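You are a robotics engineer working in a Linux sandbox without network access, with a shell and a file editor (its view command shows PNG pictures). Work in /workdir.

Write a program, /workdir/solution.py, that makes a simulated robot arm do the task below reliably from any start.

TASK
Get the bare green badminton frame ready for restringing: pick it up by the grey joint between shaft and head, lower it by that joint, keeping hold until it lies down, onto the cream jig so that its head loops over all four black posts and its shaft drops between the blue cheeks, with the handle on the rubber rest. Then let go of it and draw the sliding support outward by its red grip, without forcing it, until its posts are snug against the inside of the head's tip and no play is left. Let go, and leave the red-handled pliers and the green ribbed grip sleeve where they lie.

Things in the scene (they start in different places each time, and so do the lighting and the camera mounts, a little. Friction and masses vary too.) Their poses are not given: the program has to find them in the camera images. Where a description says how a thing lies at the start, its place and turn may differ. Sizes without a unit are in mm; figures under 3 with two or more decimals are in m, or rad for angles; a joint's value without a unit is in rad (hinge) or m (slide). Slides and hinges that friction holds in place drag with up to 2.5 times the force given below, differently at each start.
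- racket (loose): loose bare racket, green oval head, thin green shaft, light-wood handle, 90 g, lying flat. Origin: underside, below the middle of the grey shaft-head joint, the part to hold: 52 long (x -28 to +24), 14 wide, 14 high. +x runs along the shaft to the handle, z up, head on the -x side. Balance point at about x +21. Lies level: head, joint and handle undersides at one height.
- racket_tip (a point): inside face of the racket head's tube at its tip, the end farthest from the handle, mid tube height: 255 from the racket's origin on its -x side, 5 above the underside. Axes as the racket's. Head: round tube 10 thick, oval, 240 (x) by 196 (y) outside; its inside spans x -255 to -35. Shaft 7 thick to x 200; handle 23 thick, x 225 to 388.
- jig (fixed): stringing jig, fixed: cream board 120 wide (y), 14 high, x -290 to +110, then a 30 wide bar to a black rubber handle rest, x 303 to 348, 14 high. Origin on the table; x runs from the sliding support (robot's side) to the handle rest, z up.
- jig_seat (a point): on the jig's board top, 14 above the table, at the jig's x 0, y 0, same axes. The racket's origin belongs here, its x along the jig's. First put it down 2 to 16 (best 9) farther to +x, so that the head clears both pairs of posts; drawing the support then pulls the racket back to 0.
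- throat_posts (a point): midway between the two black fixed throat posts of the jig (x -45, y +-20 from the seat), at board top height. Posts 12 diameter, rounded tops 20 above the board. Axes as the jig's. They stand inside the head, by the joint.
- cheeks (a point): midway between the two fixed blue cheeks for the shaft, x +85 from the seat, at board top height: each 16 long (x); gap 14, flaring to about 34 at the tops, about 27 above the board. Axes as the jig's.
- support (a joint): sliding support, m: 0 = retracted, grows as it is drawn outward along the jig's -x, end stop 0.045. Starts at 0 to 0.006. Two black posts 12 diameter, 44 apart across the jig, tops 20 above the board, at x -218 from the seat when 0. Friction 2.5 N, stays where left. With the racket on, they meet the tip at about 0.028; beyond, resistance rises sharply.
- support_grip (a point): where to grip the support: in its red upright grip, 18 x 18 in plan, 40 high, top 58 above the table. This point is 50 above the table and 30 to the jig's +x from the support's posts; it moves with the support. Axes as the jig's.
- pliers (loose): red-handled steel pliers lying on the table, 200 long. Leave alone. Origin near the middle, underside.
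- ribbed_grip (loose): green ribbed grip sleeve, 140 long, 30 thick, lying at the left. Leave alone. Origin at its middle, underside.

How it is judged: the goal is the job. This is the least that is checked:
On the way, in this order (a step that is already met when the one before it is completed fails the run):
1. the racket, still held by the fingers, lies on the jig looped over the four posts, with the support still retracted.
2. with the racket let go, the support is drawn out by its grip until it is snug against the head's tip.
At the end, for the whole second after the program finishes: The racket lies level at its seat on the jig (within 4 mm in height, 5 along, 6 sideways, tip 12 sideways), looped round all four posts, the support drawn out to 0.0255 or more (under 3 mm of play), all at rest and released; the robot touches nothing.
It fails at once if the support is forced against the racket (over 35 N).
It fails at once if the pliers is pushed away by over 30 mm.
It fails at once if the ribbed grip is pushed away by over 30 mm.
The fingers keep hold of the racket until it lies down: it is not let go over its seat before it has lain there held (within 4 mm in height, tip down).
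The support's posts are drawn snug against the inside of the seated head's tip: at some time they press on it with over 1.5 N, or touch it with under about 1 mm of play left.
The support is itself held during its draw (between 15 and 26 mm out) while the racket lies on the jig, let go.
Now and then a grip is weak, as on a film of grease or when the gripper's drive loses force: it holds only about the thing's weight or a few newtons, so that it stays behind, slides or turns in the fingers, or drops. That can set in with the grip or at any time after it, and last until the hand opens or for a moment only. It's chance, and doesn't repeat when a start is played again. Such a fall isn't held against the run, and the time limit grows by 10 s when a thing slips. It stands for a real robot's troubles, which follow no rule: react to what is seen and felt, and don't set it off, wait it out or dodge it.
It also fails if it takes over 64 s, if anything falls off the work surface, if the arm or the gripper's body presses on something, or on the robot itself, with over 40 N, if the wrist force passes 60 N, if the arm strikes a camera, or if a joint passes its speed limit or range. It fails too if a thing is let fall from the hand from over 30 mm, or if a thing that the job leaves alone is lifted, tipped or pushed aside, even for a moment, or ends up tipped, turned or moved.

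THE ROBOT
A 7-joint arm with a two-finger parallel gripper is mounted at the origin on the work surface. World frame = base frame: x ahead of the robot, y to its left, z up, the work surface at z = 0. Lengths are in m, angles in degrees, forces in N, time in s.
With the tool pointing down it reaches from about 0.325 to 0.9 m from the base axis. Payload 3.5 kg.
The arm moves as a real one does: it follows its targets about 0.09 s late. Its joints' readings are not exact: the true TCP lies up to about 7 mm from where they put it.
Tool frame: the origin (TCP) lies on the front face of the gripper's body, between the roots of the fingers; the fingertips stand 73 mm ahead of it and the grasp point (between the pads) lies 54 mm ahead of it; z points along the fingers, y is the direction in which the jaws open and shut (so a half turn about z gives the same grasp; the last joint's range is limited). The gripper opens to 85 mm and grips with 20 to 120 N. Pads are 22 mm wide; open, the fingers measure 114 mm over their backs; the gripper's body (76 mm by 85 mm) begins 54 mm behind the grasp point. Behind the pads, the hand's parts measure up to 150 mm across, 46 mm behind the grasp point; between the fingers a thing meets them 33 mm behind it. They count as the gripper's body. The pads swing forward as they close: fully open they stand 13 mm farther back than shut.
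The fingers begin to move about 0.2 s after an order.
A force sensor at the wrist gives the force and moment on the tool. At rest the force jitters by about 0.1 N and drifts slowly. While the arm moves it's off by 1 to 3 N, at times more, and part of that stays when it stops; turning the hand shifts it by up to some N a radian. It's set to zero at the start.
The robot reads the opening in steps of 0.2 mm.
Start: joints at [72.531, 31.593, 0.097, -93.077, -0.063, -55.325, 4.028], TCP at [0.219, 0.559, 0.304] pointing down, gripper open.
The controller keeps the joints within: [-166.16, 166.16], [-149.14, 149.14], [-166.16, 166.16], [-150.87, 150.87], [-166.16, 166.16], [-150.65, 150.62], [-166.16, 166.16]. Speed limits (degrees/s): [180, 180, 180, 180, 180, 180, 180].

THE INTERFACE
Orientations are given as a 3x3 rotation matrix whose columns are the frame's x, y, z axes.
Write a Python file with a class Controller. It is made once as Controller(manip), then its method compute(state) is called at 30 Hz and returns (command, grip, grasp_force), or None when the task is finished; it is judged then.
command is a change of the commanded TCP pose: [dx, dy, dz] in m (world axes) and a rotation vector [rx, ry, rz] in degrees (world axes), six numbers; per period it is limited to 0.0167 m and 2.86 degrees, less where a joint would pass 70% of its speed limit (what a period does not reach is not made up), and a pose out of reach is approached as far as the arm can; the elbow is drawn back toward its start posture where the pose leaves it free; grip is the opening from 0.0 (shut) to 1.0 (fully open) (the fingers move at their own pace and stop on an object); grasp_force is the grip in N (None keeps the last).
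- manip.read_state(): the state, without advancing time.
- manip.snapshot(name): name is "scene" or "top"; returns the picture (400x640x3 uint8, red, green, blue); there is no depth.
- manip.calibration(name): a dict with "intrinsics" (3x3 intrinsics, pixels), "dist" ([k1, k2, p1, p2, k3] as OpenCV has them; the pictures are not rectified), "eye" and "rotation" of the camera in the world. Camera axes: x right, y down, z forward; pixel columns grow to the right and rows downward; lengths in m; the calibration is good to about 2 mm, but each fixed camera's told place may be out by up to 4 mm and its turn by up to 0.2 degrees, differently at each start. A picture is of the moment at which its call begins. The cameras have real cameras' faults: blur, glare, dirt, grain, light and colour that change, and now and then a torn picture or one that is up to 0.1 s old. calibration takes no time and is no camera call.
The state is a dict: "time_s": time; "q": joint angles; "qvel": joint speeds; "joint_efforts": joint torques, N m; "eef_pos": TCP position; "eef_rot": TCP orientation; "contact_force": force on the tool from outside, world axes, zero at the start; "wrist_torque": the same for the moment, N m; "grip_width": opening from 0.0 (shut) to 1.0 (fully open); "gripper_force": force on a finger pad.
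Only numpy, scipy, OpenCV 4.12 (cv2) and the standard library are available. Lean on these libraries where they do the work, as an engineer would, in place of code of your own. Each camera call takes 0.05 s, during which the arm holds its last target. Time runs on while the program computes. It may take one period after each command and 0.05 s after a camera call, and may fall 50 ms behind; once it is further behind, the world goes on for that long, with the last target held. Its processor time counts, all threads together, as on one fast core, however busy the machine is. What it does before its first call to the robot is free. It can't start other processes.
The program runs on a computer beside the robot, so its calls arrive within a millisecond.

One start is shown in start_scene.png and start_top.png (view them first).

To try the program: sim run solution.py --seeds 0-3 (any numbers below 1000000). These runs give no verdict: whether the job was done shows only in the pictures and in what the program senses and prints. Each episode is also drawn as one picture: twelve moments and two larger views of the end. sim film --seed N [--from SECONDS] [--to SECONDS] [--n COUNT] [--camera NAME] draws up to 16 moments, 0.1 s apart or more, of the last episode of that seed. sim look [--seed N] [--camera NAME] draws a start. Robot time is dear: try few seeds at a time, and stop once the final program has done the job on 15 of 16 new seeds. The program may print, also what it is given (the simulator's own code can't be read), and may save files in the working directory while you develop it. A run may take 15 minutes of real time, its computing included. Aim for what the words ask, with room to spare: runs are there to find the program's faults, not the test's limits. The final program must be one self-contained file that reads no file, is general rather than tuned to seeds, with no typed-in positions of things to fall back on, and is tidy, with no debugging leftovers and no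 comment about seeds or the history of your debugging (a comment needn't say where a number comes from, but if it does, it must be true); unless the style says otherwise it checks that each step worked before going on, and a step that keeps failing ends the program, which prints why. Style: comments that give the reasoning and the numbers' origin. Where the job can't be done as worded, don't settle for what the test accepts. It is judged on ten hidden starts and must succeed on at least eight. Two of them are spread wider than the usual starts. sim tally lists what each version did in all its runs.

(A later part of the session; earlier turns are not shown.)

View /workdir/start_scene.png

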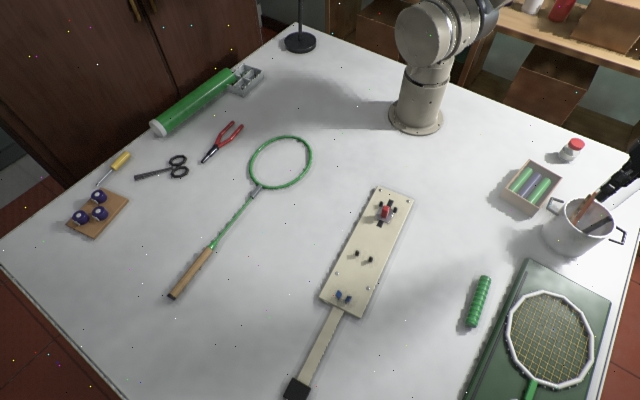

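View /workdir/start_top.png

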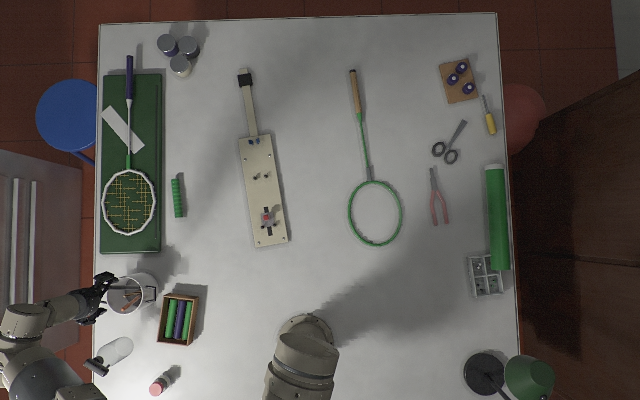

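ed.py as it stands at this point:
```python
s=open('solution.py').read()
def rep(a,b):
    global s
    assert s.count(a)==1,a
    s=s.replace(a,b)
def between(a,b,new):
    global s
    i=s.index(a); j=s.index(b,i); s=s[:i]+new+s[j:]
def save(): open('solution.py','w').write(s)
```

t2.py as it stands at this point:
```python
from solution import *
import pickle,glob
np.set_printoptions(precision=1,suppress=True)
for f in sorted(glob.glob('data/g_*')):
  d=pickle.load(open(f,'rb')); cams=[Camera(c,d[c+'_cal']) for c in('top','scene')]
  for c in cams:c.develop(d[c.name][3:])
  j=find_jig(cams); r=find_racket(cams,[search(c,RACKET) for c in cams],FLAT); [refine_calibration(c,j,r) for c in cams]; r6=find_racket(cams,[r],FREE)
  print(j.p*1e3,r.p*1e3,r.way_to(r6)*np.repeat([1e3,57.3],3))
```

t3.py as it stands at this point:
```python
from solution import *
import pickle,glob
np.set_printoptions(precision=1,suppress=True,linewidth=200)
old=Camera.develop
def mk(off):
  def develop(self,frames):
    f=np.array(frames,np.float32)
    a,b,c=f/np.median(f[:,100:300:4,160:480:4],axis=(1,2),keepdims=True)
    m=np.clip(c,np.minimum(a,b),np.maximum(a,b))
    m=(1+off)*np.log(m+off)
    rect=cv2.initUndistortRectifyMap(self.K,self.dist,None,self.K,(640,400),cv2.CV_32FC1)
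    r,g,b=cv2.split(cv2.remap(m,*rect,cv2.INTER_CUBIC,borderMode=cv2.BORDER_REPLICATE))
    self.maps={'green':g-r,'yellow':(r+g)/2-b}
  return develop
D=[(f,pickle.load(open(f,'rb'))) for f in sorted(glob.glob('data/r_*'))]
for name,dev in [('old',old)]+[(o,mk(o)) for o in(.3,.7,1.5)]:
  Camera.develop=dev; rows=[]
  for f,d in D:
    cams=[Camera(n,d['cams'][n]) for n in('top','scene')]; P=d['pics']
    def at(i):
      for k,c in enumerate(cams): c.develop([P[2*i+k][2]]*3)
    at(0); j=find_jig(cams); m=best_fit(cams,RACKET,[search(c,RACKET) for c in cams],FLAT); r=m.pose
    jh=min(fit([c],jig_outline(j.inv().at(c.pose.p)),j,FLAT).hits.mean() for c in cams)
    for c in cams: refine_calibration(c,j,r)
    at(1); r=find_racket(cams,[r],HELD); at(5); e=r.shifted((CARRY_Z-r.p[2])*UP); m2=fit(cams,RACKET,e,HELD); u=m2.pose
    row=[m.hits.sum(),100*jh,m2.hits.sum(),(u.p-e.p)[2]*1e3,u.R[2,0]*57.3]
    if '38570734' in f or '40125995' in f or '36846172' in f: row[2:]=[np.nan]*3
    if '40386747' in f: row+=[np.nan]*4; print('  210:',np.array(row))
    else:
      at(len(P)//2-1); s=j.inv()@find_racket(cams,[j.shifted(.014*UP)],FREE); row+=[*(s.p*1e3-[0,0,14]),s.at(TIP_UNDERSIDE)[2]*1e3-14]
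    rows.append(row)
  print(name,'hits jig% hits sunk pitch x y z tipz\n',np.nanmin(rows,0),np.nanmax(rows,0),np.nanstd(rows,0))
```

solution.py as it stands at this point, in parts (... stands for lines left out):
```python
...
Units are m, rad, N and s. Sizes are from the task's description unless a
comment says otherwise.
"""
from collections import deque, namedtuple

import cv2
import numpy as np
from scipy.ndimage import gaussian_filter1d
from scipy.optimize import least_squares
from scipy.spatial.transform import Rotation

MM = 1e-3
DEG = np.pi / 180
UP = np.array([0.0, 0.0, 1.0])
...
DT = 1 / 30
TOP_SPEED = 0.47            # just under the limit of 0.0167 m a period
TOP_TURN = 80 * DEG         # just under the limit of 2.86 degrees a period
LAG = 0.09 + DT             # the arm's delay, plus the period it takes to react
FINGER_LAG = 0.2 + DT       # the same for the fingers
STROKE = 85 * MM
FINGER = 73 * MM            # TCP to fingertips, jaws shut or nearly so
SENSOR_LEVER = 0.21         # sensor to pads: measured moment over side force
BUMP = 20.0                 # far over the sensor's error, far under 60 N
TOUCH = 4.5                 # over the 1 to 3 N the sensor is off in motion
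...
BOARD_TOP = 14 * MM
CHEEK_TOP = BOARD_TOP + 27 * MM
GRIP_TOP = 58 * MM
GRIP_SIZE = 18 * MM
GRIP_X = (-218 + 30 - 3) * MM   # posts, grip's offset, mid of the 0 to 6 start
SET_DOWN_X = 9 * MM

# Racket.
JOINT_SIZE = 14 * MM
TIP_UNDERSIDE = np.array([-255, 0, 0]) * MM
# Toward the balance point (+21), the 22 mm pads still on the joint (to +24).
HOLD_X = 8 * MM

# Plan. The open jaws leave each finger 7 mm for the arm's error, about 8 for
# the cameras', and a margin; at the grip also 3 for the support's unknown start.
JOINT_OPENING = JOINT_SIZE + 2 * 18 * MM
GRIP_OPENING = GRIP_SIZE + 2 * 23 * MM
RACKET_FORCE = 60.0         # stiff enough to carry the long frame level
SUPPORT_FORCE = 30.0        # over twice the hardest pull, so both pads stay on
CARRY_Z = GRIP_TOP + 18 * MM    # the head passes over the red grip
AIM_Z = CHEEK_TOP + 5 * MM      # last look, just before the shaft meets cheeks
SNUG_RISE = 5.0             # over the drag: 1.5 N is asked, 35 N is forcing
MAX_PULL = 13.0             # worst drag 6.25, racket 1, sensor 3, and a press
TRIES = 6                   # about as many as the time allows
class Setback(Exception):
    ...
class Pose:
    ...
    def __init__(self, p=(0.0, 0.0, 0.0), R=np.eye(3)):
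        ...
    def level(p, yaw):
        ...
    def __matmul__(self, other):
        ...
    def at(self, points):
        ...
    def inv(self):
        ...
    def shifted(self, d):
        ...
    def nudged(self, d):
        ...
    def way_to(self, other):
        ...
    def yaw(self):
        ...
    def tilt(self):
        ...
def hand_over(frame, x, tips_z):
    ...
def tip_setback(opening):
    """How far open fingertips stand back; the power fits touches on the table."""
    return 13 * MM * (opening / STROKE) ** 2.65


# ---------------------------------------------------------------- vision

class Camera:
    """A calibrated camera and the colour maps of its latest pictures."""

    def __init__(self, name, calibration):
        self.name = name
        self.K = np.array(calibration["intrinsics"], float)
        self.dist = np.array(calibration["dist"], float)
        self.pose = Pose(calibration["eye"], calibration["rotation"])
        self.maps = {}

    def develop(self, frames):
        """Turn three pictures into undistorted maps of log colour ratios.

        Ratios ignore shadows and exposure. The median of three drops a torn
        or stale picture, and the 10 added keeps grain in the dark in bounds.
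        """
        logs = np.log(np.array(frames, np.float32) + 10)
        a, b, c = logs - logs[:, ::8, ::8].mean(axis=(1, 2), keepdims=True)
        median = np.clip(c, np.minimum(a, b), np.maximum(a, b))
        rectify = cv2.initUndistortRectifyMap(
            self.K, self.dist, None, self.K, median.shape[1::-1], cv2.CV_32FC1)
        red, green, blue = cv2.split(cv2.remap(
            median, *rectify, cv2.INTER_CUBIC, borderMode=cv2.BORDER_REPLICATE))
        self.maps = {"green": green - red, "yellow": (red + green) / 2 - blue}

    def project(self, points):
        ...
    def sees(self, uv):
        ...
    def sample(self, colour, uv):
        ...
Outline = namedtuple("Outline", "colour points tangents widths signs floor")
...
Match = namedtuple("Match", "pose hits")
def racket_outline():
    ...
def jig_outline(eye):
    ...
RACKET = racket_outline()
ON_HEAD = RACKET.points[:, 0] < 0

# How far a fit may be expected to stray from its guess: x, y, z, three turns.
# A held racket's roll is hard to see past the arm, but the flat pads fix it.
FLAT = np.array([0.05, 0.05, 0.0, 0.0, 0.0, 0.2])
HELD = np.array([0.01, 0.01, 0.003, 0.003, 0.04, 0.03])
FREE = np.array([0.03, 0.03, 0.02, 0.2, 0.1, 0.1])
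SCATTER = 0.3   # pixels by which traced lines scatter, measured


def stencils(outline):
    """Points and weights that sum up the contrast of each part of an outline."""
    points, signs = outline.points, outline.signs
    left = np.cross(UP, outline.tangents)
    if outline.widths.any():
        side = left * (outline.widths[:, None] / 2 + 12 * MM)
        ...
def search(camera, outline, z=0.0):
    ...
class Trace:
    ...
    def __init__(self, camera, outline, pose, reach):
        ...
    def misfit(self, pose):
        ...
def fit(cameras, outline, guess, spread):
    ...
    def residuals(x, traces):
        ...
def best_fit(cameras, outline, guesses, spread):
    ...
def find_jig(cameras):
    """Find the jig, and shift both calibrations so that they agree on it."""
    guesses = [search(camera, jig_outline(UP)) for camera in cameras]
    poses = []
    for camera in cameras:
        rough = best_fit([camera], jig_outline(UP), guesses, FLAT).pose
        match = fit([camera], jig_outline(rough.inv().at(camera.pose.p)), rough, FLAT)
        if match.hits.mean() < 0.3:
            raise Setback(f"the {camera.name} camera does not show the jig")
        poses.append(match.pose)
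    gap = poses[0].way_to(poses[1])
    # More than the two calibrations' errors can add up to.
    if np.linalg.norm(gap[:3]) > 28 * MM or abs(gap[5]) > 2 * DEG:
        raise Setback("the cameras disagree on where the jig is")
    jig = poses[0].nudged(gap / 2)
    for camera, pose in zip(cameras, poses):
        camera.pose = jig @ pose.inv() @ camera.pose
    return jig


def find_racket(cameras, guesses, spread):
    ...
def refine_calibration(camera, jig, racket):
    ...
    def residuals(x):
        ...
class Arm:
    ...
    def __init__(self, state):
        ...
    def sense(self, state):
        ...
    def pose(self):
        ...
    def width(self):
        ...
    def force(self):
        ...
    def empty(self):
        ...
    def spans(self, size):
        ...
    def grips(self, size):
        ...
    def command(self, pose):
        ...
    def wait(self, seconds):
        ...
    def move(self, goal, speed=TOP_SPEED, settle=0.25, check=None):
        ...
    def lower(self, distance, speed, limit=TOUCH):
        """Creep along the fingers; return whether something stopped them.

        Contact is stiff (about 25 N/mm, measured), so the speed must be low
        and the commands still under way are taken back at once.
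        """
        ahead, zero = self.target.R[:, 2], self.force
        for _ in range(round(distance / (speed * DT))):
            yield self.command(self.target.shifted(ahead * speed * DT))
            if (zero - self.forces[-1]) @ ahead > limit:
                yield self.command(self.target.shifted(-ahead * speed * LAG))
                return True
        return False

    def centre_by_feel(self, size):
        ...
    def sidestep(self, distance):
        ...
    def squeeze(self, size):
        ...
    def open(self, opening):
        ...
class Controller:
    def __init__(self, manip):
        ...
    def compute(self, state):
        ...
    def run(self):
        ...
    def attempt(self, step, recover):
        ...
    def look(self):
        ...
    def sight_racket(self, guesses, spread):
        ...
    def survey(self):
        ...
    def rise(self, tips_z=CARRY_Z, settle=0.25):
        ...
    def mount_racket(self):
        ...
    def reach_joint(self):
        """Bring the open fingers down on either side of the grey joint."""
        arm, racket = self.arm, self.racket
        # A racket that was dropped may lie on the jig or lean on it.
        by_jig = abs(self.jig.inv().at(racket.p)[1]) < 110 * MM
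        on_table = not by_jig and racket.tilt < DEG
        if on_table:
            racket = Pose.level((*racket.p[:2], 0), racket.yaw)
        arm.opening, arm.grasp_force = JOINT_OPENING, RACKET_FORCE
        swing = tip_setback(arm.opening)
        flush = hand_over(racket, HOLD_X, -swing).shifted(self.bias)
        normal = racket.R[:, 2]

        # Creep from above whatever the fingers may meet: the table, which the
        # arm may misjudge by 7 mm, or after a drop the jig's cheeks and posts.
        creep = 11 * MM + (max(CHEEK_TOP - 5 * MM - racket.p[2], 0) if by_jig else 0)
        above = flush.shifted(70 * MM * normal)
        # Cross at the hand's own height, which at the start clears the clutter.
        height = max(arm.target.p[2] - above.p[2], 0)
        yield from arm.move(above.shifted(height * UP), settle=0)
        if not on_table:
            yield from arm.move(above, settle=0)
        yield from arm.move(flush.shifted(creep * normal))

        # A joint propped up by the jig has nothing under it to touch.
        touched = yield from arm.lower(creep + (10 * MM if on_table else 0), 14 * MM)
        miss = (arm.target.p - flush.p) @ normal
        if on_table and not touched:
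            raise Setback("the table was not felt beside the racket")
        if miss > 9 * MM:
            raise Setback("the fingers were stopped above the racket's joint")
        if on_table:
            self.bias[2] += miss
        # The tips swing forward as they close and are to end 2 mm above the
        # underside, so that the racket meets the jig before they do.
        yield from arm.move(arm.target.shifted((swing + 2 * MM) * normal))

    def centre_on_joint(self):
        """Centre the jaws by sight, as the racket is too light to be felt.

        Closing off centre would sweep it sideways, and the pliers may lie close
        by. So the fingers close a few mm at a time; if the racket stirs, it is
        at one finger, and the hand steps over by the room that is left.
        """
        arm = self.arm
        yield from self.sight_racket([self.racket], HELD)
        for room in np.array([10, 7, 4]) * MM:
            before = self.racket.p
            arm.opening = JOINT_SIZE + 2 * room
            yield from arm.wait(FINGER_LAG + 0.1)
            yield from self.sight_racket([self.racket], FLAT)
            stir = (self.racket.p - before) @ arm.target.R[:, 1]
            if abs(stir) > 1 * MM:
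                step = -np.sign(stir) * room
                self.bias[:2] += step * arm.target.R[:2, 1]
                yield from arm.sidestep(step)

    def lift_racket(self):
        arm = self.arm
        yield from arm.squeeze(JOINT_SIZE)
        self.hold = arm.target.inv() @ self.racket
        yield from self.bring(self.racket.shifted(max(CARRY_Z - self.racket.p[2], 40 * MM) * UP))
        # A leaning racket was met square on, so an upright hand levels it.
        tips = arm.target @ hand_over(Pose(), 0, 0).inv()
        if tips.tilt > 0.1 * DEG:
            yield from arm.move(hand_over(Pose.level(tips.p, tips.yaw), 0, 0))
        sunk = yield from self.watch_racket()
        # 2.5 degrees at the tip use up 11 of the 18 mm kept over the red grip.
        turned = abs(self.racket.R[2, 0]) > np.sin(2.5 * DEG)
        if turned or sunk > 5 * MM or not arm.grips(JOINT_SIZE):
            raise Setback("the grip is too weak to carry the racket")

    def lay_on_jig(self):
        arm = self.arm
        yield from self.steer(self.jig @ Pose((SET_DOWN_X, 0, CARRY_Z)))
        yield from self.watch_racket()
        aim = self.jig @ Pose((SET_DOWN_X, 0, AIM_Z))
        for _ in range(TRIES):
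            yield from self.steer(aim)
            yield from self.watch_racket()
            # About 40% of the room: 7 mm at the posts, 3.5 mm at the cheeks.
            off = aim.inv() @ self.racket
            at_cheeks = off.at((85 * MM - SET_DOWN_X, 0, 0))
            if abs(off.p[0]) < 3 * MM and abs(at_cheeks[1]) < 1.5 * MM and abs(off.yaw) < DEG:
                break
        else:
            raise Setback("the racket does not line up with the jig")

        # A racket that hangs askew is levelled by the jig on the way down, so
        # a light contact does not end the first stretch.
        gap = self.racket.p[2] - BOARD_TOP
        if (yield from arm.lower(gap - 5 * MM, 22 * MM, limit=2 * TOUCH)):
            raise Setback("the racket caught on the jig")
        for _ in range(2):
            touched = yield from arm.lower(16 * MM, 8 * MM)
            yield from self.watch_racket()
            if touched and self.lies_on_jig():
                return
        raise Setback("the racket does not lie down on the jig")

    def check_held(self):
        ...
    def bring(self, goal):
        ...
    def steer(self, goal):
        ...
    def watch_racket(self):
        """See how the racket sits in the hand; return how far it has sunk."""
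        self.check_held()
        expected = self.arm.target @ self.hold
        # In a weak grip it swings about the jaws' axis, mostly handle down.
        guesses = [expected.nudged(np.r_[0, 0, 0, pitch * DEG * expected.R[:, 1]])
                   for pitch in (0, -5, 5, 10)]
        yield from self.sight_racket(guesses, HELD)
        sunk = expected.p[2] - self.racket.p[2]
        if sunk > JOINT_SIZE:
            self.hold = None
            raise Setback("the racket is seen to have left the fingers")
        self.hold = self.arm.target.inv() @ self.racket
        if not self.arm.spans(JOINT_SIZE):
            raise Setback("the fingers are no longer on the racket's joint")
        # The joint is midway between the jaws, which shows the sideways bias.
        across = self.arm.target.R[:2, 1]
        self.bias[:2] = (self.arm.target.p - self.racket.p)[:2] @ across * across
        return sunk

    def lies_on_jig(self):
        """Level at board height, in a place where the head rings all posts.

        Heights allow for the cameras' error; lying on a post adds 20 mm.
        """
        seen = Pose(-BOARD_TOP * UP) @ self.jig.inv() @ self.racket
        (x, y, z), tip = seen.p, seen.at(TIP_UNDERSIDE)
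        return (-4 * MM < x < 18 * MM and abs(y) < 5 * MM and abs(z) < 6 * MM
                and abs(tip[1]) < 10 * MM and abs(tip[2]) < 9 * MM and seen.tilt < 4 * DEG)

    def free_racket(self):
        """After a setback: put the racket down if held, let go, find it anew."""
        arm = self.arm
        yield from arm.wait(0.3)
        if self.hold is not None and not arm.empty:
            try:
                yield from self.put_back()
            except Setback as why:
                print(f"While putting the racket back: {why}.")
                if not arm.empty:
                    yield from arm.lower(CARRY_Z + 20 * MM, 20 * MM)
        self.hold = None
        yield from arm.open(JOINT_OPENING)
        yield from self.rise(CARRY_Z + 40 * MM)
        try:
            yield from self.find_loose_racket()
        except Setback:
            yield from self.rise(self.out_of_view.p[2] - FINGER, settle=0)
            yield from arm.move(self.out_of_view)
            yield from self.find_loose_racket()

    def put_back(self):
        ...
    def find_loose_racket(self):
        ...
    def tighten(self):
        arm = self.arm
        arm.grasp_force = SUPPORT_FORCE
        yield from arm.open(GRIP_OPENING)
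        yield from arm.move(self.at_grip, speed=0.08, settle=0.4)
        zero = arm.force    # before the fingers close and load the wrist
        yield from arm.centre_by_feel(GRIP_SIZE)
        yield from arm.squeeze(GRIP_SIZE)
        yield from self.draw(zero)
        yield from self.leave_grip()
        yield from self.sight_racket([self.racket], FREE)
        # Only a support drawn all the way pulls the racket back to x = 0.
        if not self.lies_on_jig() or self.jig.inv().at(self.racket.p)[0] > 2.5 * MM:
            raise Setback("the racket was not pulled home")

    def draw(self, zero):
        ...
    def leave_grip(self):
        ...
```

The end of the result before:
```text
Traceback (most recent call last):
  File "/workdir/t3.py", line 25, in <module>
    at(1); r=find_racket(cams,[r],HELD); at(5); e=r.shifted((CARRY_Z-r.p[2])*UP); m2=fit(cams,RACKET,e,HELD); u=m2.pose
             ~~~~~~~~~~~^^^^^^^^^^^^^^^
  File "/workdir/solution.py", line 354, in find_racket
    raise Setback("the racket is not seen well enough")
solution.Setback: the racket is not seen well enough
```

```bash
cd /workdir; python3 - <<'E'
import pickle,glob
for f in sorted(glob.glob('data/r_*')):
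    d=pickle.load(open(f,'rb')); print(f,len(d['pics']),[round(p[0],1) for p in d['pics'][:14:2]])
s=open('t3.py').read().replace("r=find_racket(cams,[r],HELD)","m1=fit(cams,RACKET,r,HELD); r=m1.pose").replace("find_racket(cams,[j.shifted(.014*UP)],FREE)","fit(cams,RACKET,j.shifted(.014*UP),FREE).pose").replace("    rows.append(row)","    rows.append(row)\n    if m1.hits.sum()<90: print('  poor',f,m1.hits.sum(),np.array(row))")
open('t3.py','w').write(s)
E
python3 t3.py
```

```text
data/r_36592183.pkl 34 [0.0, 5.8, 6.5, 7.1, 7.8, 9.9, 13.8]
data/r_36632373.pkl 46 [0.0, 5.9, 6.6, 7.2, 7.9, 10.0, 12.5]
data/r_36846172.pkl 34 [0.0, 5.6, 6.2, 6.9, 7.6, 9.7, 17.1]
data/r_37249532.pkl 16 [0.0, 8.4, 11.2, 12.2, 13.0, 15.1, 18.3]
data/r_37422643.pkl 18 [0.0, 5.9, 6.5, 8.6, 10.5, 11.6, 13.9]
data/r_37527389.pkl 22 [0.0, 5.9, 6.4, 7.0, 7.6, 9.7, 12.2]
data/r_37583722.pkl 36 [0.0, 5.6, 6.2, 6.9, 7.6, 9.5, 11.6]
data/r_37705487.pkl 22 [0.0, 5.8, 6.5, 7.1, 8.0, 9.9, 12.8]
data/r_38223813.pkl 22 [0.0, 5.5, 6.2, 6.8, 7.5, 9.6, 11.7]
data/r_38224508.pkl 34 [0.0, 5.6, 6.3, 7.0, 7.6, 9.7, 13.1]
data/r_38570734.pkl 22 [0.0, 5.9, 6.6, 7.3, 7.9, 11.4, 14.8]
data/r_39015116.pkl 36 [0.0, 5.8, 6.4, 7.1, 7.8, 9.9, 12.6]
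data/r_39664567.pkl 36 [0.0, 5.9, 6.5, 7.2, 8.1, 10.0, 12.9]
data/r_40033222.pkl 22 [0.0, 5.7, 6.4, 7.0, 7.7, 9.8, 12.3]
data/r_40125995.pkl 34 [0.0, 5.7, 6.4, 7.0, 7.7, 11.3, 15.4]
data/r_40290127.pkl 34 [0.0, 5.7, 6.4, 7.0, 7.7, 9.6, 13.3]
data/r_40386747.pkl 12 [0.0, 5.6, 6.3, 6.9, 7.8, 9.7]
data/r_40481351.pkl 38 [0.0, 5.8, 6.5, 7.1, 7.8, 9.9, 12.4]
  poor data/r_37249532.pkl 88 [190.   93.9   0.    0.   -0.8  -0.5  -0.6   1.8   1.8]
  210: [177.   42.3 120.   -6.7  -1.6   nan   nan   nan   nan]
old hits jig% hits sunk pitch x y z tipz
 [177.   42.3   0.   -6.7  -1.6  -1.1  -0.7  -1.   -1.2] [190.  100.  142.    0.3   0.    0.4   1.1   3.4   2.2] [ 3.  15.4 43.4  1.6  0.4  0.3  0.4  1.1  1.1]
  poor data/r_37249532.pkl 88 [190.   93.9   0.    0.   -0.8  -0.4  -0.6   2.    2.1]
  210: [178.   42.3 119.   -6.6  -1.6   nan   nan   nan   nan]
0.3 hits jig% hits sunk pitch x y z tipz
 [178.   42.3   0.   -6.6  -1.6  -1.1  -0.7  -1.   -0.5] [190.  100.  142.    0.3   0.    0.4   1.3   3.3   2.5] [ 2.7 15.  43.4  1.6  0.4  0.3  0.4  1.   1. ]
  poor data/r_37249532.pkl 88 [190.   93.9   0.    0.   -0.8  -0.5  -0.5   1.9   2.4]
  210: [179.   43.6 119.   -6.2  -1.5   nan   nan   nan   nan]
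0.7 hits jig% hits sunk pitch x y z tipz
 [179.   43.6   0.   -6.2  -1.5  -1.1  -0.7  -0.7   0.2] [190.  100.  142.    0.3   0.1   0.3   1.2   3.3   3. ] [ 2.5 14.2 43.3  1.5  0.4  0.4  0.4  0.9  0.9]
  poor data/r_37249532.pkl 85 [190.   93.9   0.    0.   -1.1  -0.5  -0.5   1.9   2.6]
  210: [183.   50.9 119.   -5.8  -1.4   nan   nan   nan   nan]
1.5 hits jig% hits sunk pitch x y z tipz
 [183.   50.9   0.   -5.8  -1.4  -1.2  -0.7   0.2   0.7] [190.  100.  142.    0.3   0.1   0.3   1.    3.3   3.4] [ 1.6 13.  43.1  1.4  0.4  0.4  0.4  0.8  0.8]
```

```bash
cd /workdir; cat > t4.py <<'E'
from solution import *
import pickle
np.set_printoptions(precision=1,suppress=True,linewidth=200)
d=pickle.load(open('data/r_40386747.pkl','rb'));P=d['pics']
cams=[Camera(n,d['cams'][n]) for n in('top','scene')]; c=cams[1]; rows=[]
for i in (1,11):
  c.develop([P[i][2]]*3); g=lambda m,k:np.repeat(np.clip(110+k*(m-np.median(m[150:350,150:450])),0,255).astype(np.uint8)[...,None],3,2)
  rows.append(np.hstack([x[150:400,180:480] for x in(P[i][2],g(c.maps['green'],500),g(c.maps['yellow'],600))]))
  if i==1:
    j=Pose(*d['jig']); t=Trace(c,jig_outline(j.inv().at(c.pose.p)),j,4); print(np.where(t.found,t.misfit(j),np.nan))
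    print(P[1][2][270,228:254].T); print(P[1][2][335,205:232].T); print(P[11][2][270,220:246].T); print(P[1][2][260,388:412].T)
cv2.imwrite('a.png',cv2.resize(np.vstack(rows),None,fx=2,fy=2,interpolation=cv2.INTER_CUBIC)[...,::-1])
E
python3 t4.py
```

View /workdir/a.png

```text
[ 1.1  1.1  1.2  1.5  1.5  1.3  1.3  1.6  1.4  1.1  1.6  2.   1.5  1.3  1.2  1.7  1.6  1.6  2.2  2.2  1.9  1.7  1.8  1.9  1.5  2.   2.1  1.9  1.8  2.   1.7  1.5  1.8  1.8  1.7  1.7  1.7  1.4  1.5
  1.8  1.5  1.4  2.   1.8  1.4  1.5  1.3  1.3  1.8  1.6  1.7  1.4  1.1  1.5  1.4  1.4  1.2  1.1  1.3  1.2  1.2  1.1  1.1  1.   1.1  1.   0.9  0.8  0.8  0.7  0.6  0.7  0.3  0.6  0.5  0.6  0.4  0.3
  0.2  0.  -0.2 -0.   0.1  0.1 -0.1 -0.   0.1  0.2  0.1  0.1 -0.  -0.2  0.2  0.6  0.7  0.7  0.5  0.3 -0.4  0.1 -0.2 -0.5 -0.5 -0.5 -0.4 -0.5 -0.3 -0.4 -0.1  0.3  0.3  0.7  0.3  0.4  0.2  0.1  0.4
  0.1 -0.4  1.3  0.8  0.8  0.6  0.9  1.1  0.8  0.3  0.6  0.3  0.9  0.7  0.5  0.4  0.2  0.6  0.5  0.2  0.2 -0.   0.4  0.2  nan  nan  nan  2.4  2.4  2.3  2.3  2.2  2.   1.8  2.   1.9  2.   1.9  1.7
  1.8  1.7  1.8  1.5  1.6  1.6  1.9]
[[176 177 177 178 175 170 170 170 164 132 115 104 100 112 115 139 156 173 178 168 170 178 182 181 183 184]
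 [164 166 165 166 163 158 158 158 151 119 106 105 112 125 120 134 145 162 167 157 158 166 171 170 172 173]
 [162 164 163 164 161 156 156 155 149 116  96  83  77  89  93 119 137 156 162 152 154 162 166 165 167 168]]
[[159 152 148 141 120 102  99 103 112 120 132 136 146 166 169 157 152 136 130 129 141 150 150 152 158 167 170]
 [149 141 137 129 108  87  81  82  87  91 101 104 114 134 137 126 123 113 113 116 129 137 138 140 146 156 158]
 [149 141 137 129 108  86  77  73  71  69  75  76  87 107 111 100 101  96 103 110 124 133 134 136 142 152 155]]
[[163 163 162 162 163 162 156 142  85  97 114 151 160 163 166 162 161 162 163 163 162 163 163 162 162 162]
 [155 155 154 155 155 155 153 148 102 118 128 155 156 155 157 153 152 153 155 154 153 154 153 152 153 153]
 [155 155 154 154 155 155 149 135  78  89 104 141 151 154 157 153 152 153 154 154 153 153 153 152 152 152]]
[[205 204 205 205 205 206 204 200 195 193 191 183 166 145 148 178 203 204 203 203 202 203 204 203]
 [193 192 193 193 193 194 192 187 182 178 176 167 149 126 128 158 185 186 185 186 185 185 186 185]
 [185 185 186 185 185 186 184 179 173 168 164 154 134 111 111 138 161 160 159 158 158 158 159 158]]
```

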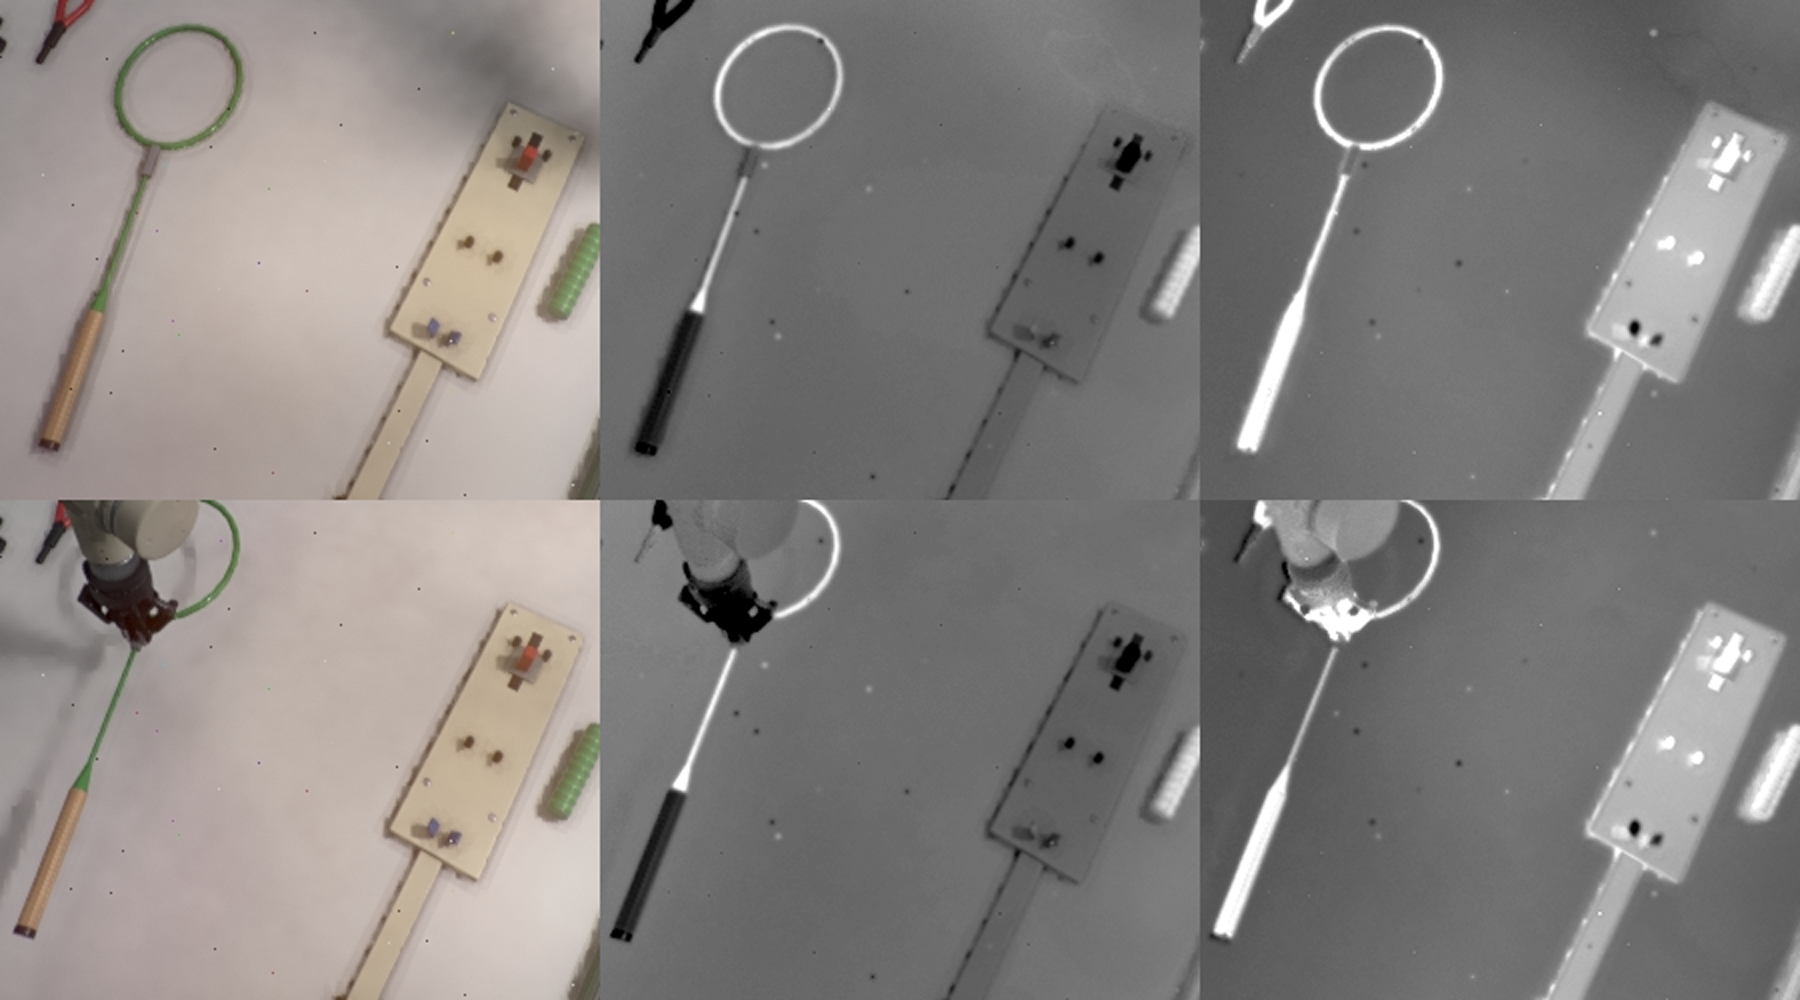

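```bash
cd /workdir; rm data/r_37249532.pkl data/r_37422643.pkl; python3 - <<'E'
s=open('t3.py').read()
i=s.index('def mk'); j=s.index('D=[')
s=s[:i]+'''from scipy.ndimage import median_filter
def mk(p,wb):
  def develop(self,frames):
    f=(np.array(frames,np.float32)/255)**2.2
    a,b,c=f/f[:,::8,::8].mean(axis=(1,2),keepdims=True)
    m=np.clip(c,np.minimum(a,b),np.maximum(a,b))
    sm=cv2.resize(m,None,fx=1/8,fy=1/8,interpolation=cv2.INTER_AREA)
    L=sm.mean(2,keepdims=True); br=L[...,0]>np.median(L)
    w=np.median((sm/L)[br],0)
    if wb:
      ch=(sm/L)[br]; dd=np.abs(ch[::4,None]-ch[None]).sum(2); w=ch[::4][np.exp(-(dd/.03)**2).sum(1).argmax()]
    w=w*np.median(L[br]); sm=sm/w
    tint=median_filter(sm-sm.mean(2,keepdims=True),size=(15,15,1))
    m=m/w-cv2.resize(cv2.GaussianBlur(tint,(0,0),2),(640,400))
    m=np.maximum(m,0)**(1/2.2)+.1
    m=1.1*(np.log(m) if p==0 else (m/1.1)**p/p)
    rect=cv2.initUndistortRectifyMap(self.K,self.dist,None,self.K,(640,400),cv2.CV_32FC1)
    r,g,b=cv2.split(cv2.remap(m,*rect,cv2.INTER_CUBIC,borderMode=cv2.BORDER_REPLICATE))
    self.maps={'green':g-r,'yellow':(r+g)/2-b}
  return develop
'''+s[j:]
s=s.replace("[(o,mk(o)) for o in(.3,.7,1.5)]","[(o,mk(*o)) for o in((0,0),(0,1),(.5,1),(1,0),(1,1),(2,1))]")
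open('t3.py','w').write(s)
E
python3 t3.py
```

```text
  210: [177.   42.3 120.   -6.7  -1.6   nan   nan   nan   nan]
old hits jig% hits sunk pitch x y z tipz
 [177.   42.3 119.   -6.7  -1.6  -1.1  -0.7  -1.   -1.2] [190.  100.  142.    0.3  -0.1   0.4   1.1   3.4   2.2] [ 3.1 15.1  6.6  1.6  0.4  0.3  0.4  1.2  1.1]
  210: [188.   69.3 122.   -4.5  -0.9   nan   nan   nan   nan]
(0, 0) hits jig% hits sunk pitch x y z tipz
 [188.   69.3 120.   -4.5  -0.9  -1.2  -0.7  -0.4  -0.8] [190.  100.  142.    0.3   0.    0.2   1.4   3.2   2.4] [0.6 9.9 6.4 1.1 0.2 0.3 0.5 1.1 1.1]
  210: [179.   44.8 118.   -5.3  -1.3   nan   nan   nan   nan]
(0, 1) hits jig% hits sunk pitch x y z tipz
 [179.   44.8 118.   -5.3  -1.3  -1.2  -0.7  -0.1  -0.9] [190.  100.  142.    0.3   0.    0.2   1.4   3.2   2.4] [ 2.7 14.   6.9  1.3  0.3  0.3  0.5  1.1  1. ]
  210: [186.   45.4 119.   -4.7  -1.3   nan   nan   nan   nan]
(0.5, 1) hits jig% hits sunk pitch x y z tipz
 [186.   45.4 119.   -4.7  -1.3  -1.2  -0.7   0.1   0.6] [190.  100.  142.    0.4   0.1   0.1   1.1   3.3   3.6] [ 1.  15.2  6.2  1.1  0.3  0.3  0.4  0.9  0.8]
  210: [187.   60.7 120.   -3.   -0.5   nan   nan   nan   nan]
(1, 0) hits jig% hits sunk pitch x y z tipz
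 [187.   56.4 118.   -3.   -0.5  -1.4  -0.7   0.6   1.5] [190.  100.  142.    0.3   0.2  -0.    0.9   3.3   4.4] [ 0.9 14.7  6.   0.8  0.2  0.4  0.4  0.7  0.7]
  210: [173.   60.7 119.   -3.6  -0.9   nan   nan   nan   nan]
(1, 1) hits jig% hits sunk pitch x y z tipz
 [173.   56.4 118.   -3.6  -0.9  -1.4  -0.7   0.6   1.5] [190.  100.  142.    0.3   0.2  -0.    0.9   3.3   4.3] [ 4.1 14.7  6.1  0.9  0.3  0.4  0.4  0.7  0.7]
  210: [150.   56.4 109.   -1.9  -0.5   nan   nan   nan   nan]
(2, 1) hits jig% hits sunk pitch x y z tipz
 [150.   52.8 108.   -2.6  -0.5  -1.7  -0.6   0.2   3. ] [190.   97.5 138.   -0.2   0.4   0.    1.3   3.5   5.4] [12.5 16.2  9.4  0.8  0.2  0.5  0.4  0.8  0.7]
```

```bash
cd /workdir; python3 - <<'E'
from ed import *
rep("import gaussian_filter1d","import gaussian_filter1d, median_filter")
between("        Ratios ignore shadows","        self.maps = {\"green\"",'''        The median of three drops a torn or stale picture. Ratios ignore
        shadows and exposure, but only once coloured glare is taken out: it
        adds to the linear light, and shows as a broad tint of the grey table.
        """
        light = (np.array(frames, np.float32) / 255) ** GAMMA
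        a, b, c = light / light[:, ::8, ::8].mean(axis=(1, 2), keepdims=True)
        light = np.clip(c, np.minimum(a, b), np.maximum(a, b))
        size = light.shape[1::-1]

        # The brighter half of a picture is table, which serves as white.
        small = cv2.resize(light, None, fx=1 / 8, fy=1 / 8, interpolation=cv2.INTER_AREA)
        grey = small.mean(axis=2, keepdims=True)
        table = grey[..., 0] >= np.median(grey)
        white = np.median(small[table] / grey[table], axis=0) * np.median(grey[table])
        small /= white
        # The window is over twice the board's width, so the board is no tint.
        tint = median_filter(small - small.mean(axis=2, keepdims=True), size=(15, 15, 1))
        light = light / white - cv2.resize(cv2.GaussianBlur(tint, (0, 0), 2), size)

        # The 0.1 bounds the grain in the dark; the 1.1 restores the slope at white.
        logs = 1.1 * np.log(np.maximum(light, 0) ** (1 / GAMMA) + 0.1)
        rectify = cv2.initUndistortRectifyMap(self.K, self.dist, None, self.K, size, cv2.CV_32FC1)
        red, green, blue = cv2.split(cv2.remap(
            logs, *rectify, cv2.INTER_CUBIC, borderMode=cv2.BORDER_REPLICATE))
''')
rep("- vision\n\nclass Camera","- vision\n\nGAMMA = 2.2     # as is usual for cameras\n\n\nclass Camera")
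rep("match.hits.mean() < 0.3","match.hits.mean() < 0.25")
rep("        sunk = yield from self.watch_racket()\n","        yield from self.watch_racket()\n")
between("        # 2.5 degrees at the tip","    def lay_on_jig",'''        # 3.5 degrees at the tip use up 16 of the 18 mm kept over the red grip.
        if abs(self.racket.R[2, 0]) > np.sin(3.5 * DEG):
            raise Setback("the racket has turned in the fingers")
        if not arm.grips(JOINT_SIZE):
            raise Setback("the grip has lost its force")

''')
between("        # A racket that hangs askew","        raise Setback(\"the racket does not lie down",'''        # Slow down 5 mm early, by the lower of the seen and the felt height. A
        # racket that hangs askew is levelled by the jig on the way down, so a
        # light contact does not end the first stretch.
        felt_z = arm.target.p[2] - self.bias[2] - FINGER - TIP_GAP
        gap = min(self.racket.p[2], felt_z) - BOARD_TOP
        touched = yield from arm.lower(gap - 5 * MM, 20 * MM, limit=2 * TOUCH)
        for _ in range(2):
            if not touched:
                touched = yield from arm.lower(16 * MM, 8 * MM)
            yield from self.watch_racket()
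            if touched and self.lies_on_jig():
                return
            touched = False
''')
rep("HOLD_X = 8 * MM\n","HOLD_X = 8 * MM\nTIP_GAP = 2 * MM            # fingertips over its underside, so it lands first\n")
between("        # The tips swing forward as they close and","    def centre_on_joint",'''        # Back off by as much again as the tips will swing forward in closing.
        yield from arm.move(arm.target.shifted((swing + TIP_GAP) * normal))

''')
rep("Back off by as much again as the tips will swing forward in closing.","Back off, as the tips will swing forward in closing.")
rep('''"""See how the racket sits in the hand; return how far it has sunk."""''','''"""See how the racket sits in the hand."""''')
rep('''        sunk = expected.p[2] - self.racket.p[2]
        if sunk > JOINT_SIZE:
''','''        if expected.p[2] - self.racket.p[2] > JOINT_SIZE + HEIGHT_ERROR:
''')
rep("        return sunk\n","")
rep("SCATTER = 0.3   # pixels by which traced lines scatter, measured\n","SCATTER = 0.3           # pixels by which traced lines scatter, measured\nHEIGHT_ERROR = 8 * MM   # allowed on seen heights; up to 5 measured in glare\n")
between("        return (-4 * MM < x","    def free_racket",'''        placed = -5 * MM < x < 18 * MM and abs(y) < 6 * MM and abs(tip[1]) < 12 * MM
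        down = abs(z) < HEIGHT_ERROR and abs(tip[2]) < 1.5 * HEIGHT_ERROR
        return placed and down and seen.tilt < 4 * DEG

''')
rep("[0] > 2.5 * MM:\n            raise Setback(\"the racket was not","[0] > 3 * MM:\n            raise Setback(\"the racket was not")
rep('''        and the commands still under way are taken back at once.
        """
        ahead, zero = self.target.R[:, 2], self.force
        for _ in range(round(distance / (speed * DT))):
            yield self.command(self.target.shifted(ahead * speed * DT))
''','''        and the commands still under way are taken back at once. The hand gives
        way to a push across the jaws, so the flared cheeks can guide the shaft.
        """
        _, across, ahead = self.target.R.T
        zero = self.force
        for _ in range(round(distance / (speed * DT))):
            push = (self.forces[-1] - zero) @ across
            give = 0.5 * np.sign(push) if abs(push) > 2.5 else 0.0
            yield self.command(self.target.shifted((ahead + give * across) * speed * DT))
''')
rep("TRIES = 6  ","TRIES = 5  ")
save()
E
cat solution.py dev_tail.py > dev.py; cat >> dev.py <<'E'
# test only: aim 5.5 mm off sideways in one start
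_lay=Controller.lay_on_jig; _lies=Controller.lies_on_jig
def lay_on_jig(s):
    if s.key==38224508:
        true=s.jig; s.jig=true@Pose((0,.0055,0))
        try: yield from _lay(s)
        finally: s.jig=true
    else: yield from _lay(s)
Controller.lay_on_jig=lay_on_jig
E
python3 t2.py; sim run dev.py --seeds 0,210
```

```text
[630.2 224.3   0. ] [ 605.7 -228.3    0. ] [-0.  -0.3 -0.5  0.1  0.1  0. ]
[647.9 101.5   0. ] [ 604.5 -289.3    0. ] [ 0.2 -0.1  0.2  0.6 -0.1 -0.1]
[618.7 265.2   0. ] [ 652.2 -168.9    0. ] [ 0.  -0.2 -0.3  0.   0.1 -0. ]
[629.3 278.3   0. ] [ 684.9 -205.     0. ] [ 0.1 -0.3 -0.4  0.4  0.1  0. ]
[633.8  69.6   0. ] [ 683.  -158.9    0. ] [ 0.2  0.1  0.5  0.1 -0.   0.1]
[599.9 208.4   0. ] [ 673.2 -214.9    0. ] [-0.1  0.1  0.1  0.2  0.1  0.1]
[629.9 146.3   0. ] [ 665.3 -153.6    0. ] [ 0.2 -0.3 -0.5  0.2  0.2 -0.1]
[572.1 271.9   0. ] [ 655.2 -264.7    0. ] [ 0.1 -0.3 -0.2  0.2  0.1 -0. ]
[576.9 191.3   0. ] [ 664.  -162.8    0. ] [-0.  -0.2 -0.4 -0.1  0.1 -0. ]
[551.2 301.7   0. ] [ 560.3 -359.2    0. ] [ 0.4 -0.4 -0.4  0.6  0.  -0. ]
[627.6 195.2   0. ] [ 634.  -268.3    0. ] [ 0.1 -0.1  0.  -0.   0.2 -0. ]
[642.4 232.1   0. ] [ 608.7 -292.1    0. ] [-0.  -0.1 -0.1  0.   0.1 -0. ]
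[628.9 141.2   0. ] [ 542.3 -327.3    0. ] [-0.1 -0.1 -0.2  0.2  0.1 -0. ]
[571.1 255.5   0. ] [ 642.1 -194.6    0. ] [ 0.1 -0.3 -0.4 -0.1  0.2 -0.1]
[669.5 119.3   0. ] [ 582.9 -264.2    0. ] [-0.3 -0.4 -0.4  0.4  0.1  0. ]
[637.8 150.8   0. ] [ 629.6 -256.6    0. ] [-0.  -0.1 -0.1  0.2  0.   0. ]
seed 0: ran (31.22 s, 0.99 s of it while the program computed)
  peaks (forces smoothed over 0.04 s; joint_speed as a share of its limit): {'wrist_N': 17.12, 'joint_speed': 0.3}
  printed:
      0.4 see(jig) [ 137.8 -337.5    0. ] [0. 0. 9.] hits 128 62  dz 0.0
      6.1 see(jig) [ 137.7 -337.9   -0.7] [0.  0.1 9. ] hits 84 52  dz -0.7
      6.8 see(jig) [ 137.7 -337.9   -0.7] [0.  0.1 9. ] hits 82 52  dz 0.0
      7.5 see(jig) [ 137.7 -337.9   -0.7] [0.  0.1 9. ] hits 83 52  dz 0.0
      8.2 see(jig) [ 138.2 -341.1   -0.7] [0.  0.1 9.1] hits 83 54  dz 0.0
      8.2 sidestep at width 22.0
      10.4 see(jig) [ 138.1 -341.    75.1] [-0.   0.3  8.6] hits 80 52  dz -0.9
      12.8 see(jig) [14.3  1.7 78.3] [ 0.1  0.1 -0.1] hits 76 58  dz 2.3
      13.9 see(jig) [ 9.2  1.2 46.7] [0.2 0.  0.1] hits 79 59  dz 0.7
      15.5 see(jig) [ 9.9 -0.2 24.2] [ 0.3 -1.2 -0.4] hits 76 59  dz -1.0
      17.4 see(jig) [ 8.5 -1.7 14.6] [ 0.2  0.2 -0.3] hits 79 60  dz 0.9
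      20.7 see(jig) [ 8.9  3.7 15.2] [ 0.3  0.3 -0.5] hits 112 61  dz 0.6
      23.7 sidestep at width 24.2
    The support stopped after 26.4 mm, at 10.4 N.
      28.1 drawn 26.5 drag 4.2 F [10.8 -6.7  0.7]
      29.9 see(jig) [-0.4  1.2 15.2] [0.6 0.2 0.6] hits 118 61  dz 0.0
    Done: the racket is seen -0.4 mm along, +1.2 mm across its seat.
      key 38224508 jig [577.  191.3   0. ] [ 0.   0.  -8.4] racket [ 664.  -162.8    0. ] [0.  0.  0.6] bias [0.6 4.3 1.1]
seed 210: ran (31.85 s, 0.98 s of it while the program computed)
  peaks (forces smoothed over 0.04 s; joint_speed as a share of its limit): {'wrist_N': 13.57, 'joint_speed': 0.32}
  printed:
      0.4 see(jig) [  70.1 -460.     0. ] [ 0.   0.  19.4] hits 128 52  dz 0.0
      6.1 see(jig) [  70.  -460.    -0.1] [-0.1 -0.1 19.4] hits 77 45  dz -0.1
      6.8 see(jig) [  70.  -460.    -0.1] [-0.1 -0.1 19.4] hits 77 45  dz 0.0
      7.5 see(jig) [  70.5 -461.7   -0.1] [-0.1 -0.1 19.5] hits 77 47  dz 0.0
      7.5 sidestep at width 28.0
      8.5 see(jig) [  70.5 -461.8   -0.1] [-0.1 -0.1 19.5] hits 76 47  dz 0.0
      11.5 see(jig) [  69.9 -461.1   72.3] [ 0.1  0.4 18.6] hits 74 47  dz -3.7
      14.2 see(jig) [16.6  0.6 76.3] [0.1 0.4 0.3] hits 101 52  dz 0.3
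      15.3 see(jig) [ 9.4  0.7 47.9] [0.1 0.1 0. ] hits 99 51  dz 1.9
      18.2 see(jig) [ 9.2  0.2 12.6] [0.1 0.3 0. ] hits 99 51  dz 0.4
      21.5 see(jig) [ 8.9  0.5 13.8] [0.3 0.3 0. ] hits 113 52  dz 1.2
      24.4 sidestep at width 27.1
    The support stopped after 24.7 mm, at 9.6 N.
      28.7 drawn 24.7 drag 4.5 F [10.8 -6.  -4.3]
      30.6 see(jig) [-0.7  0.4 13.2] [0.5 0.4 0. ] hits 120 53  dz -0.6
    Done: the racket is seen -0.7 mm along, +0.4 mm across its seat.
      key 40386747 jig [582.1 292.2   0. ] [0.  0.  3.8] racket [ 682.6 -162.1    0. ] [ 0.   0.  23.2] bias [-0.5  7.2  1.1]
seed 0 drawn, picture: /workdir/pics/film_61_0.png
seed 210 drawn, picture: /workdir/pics/film_61_210.png
2 run
```

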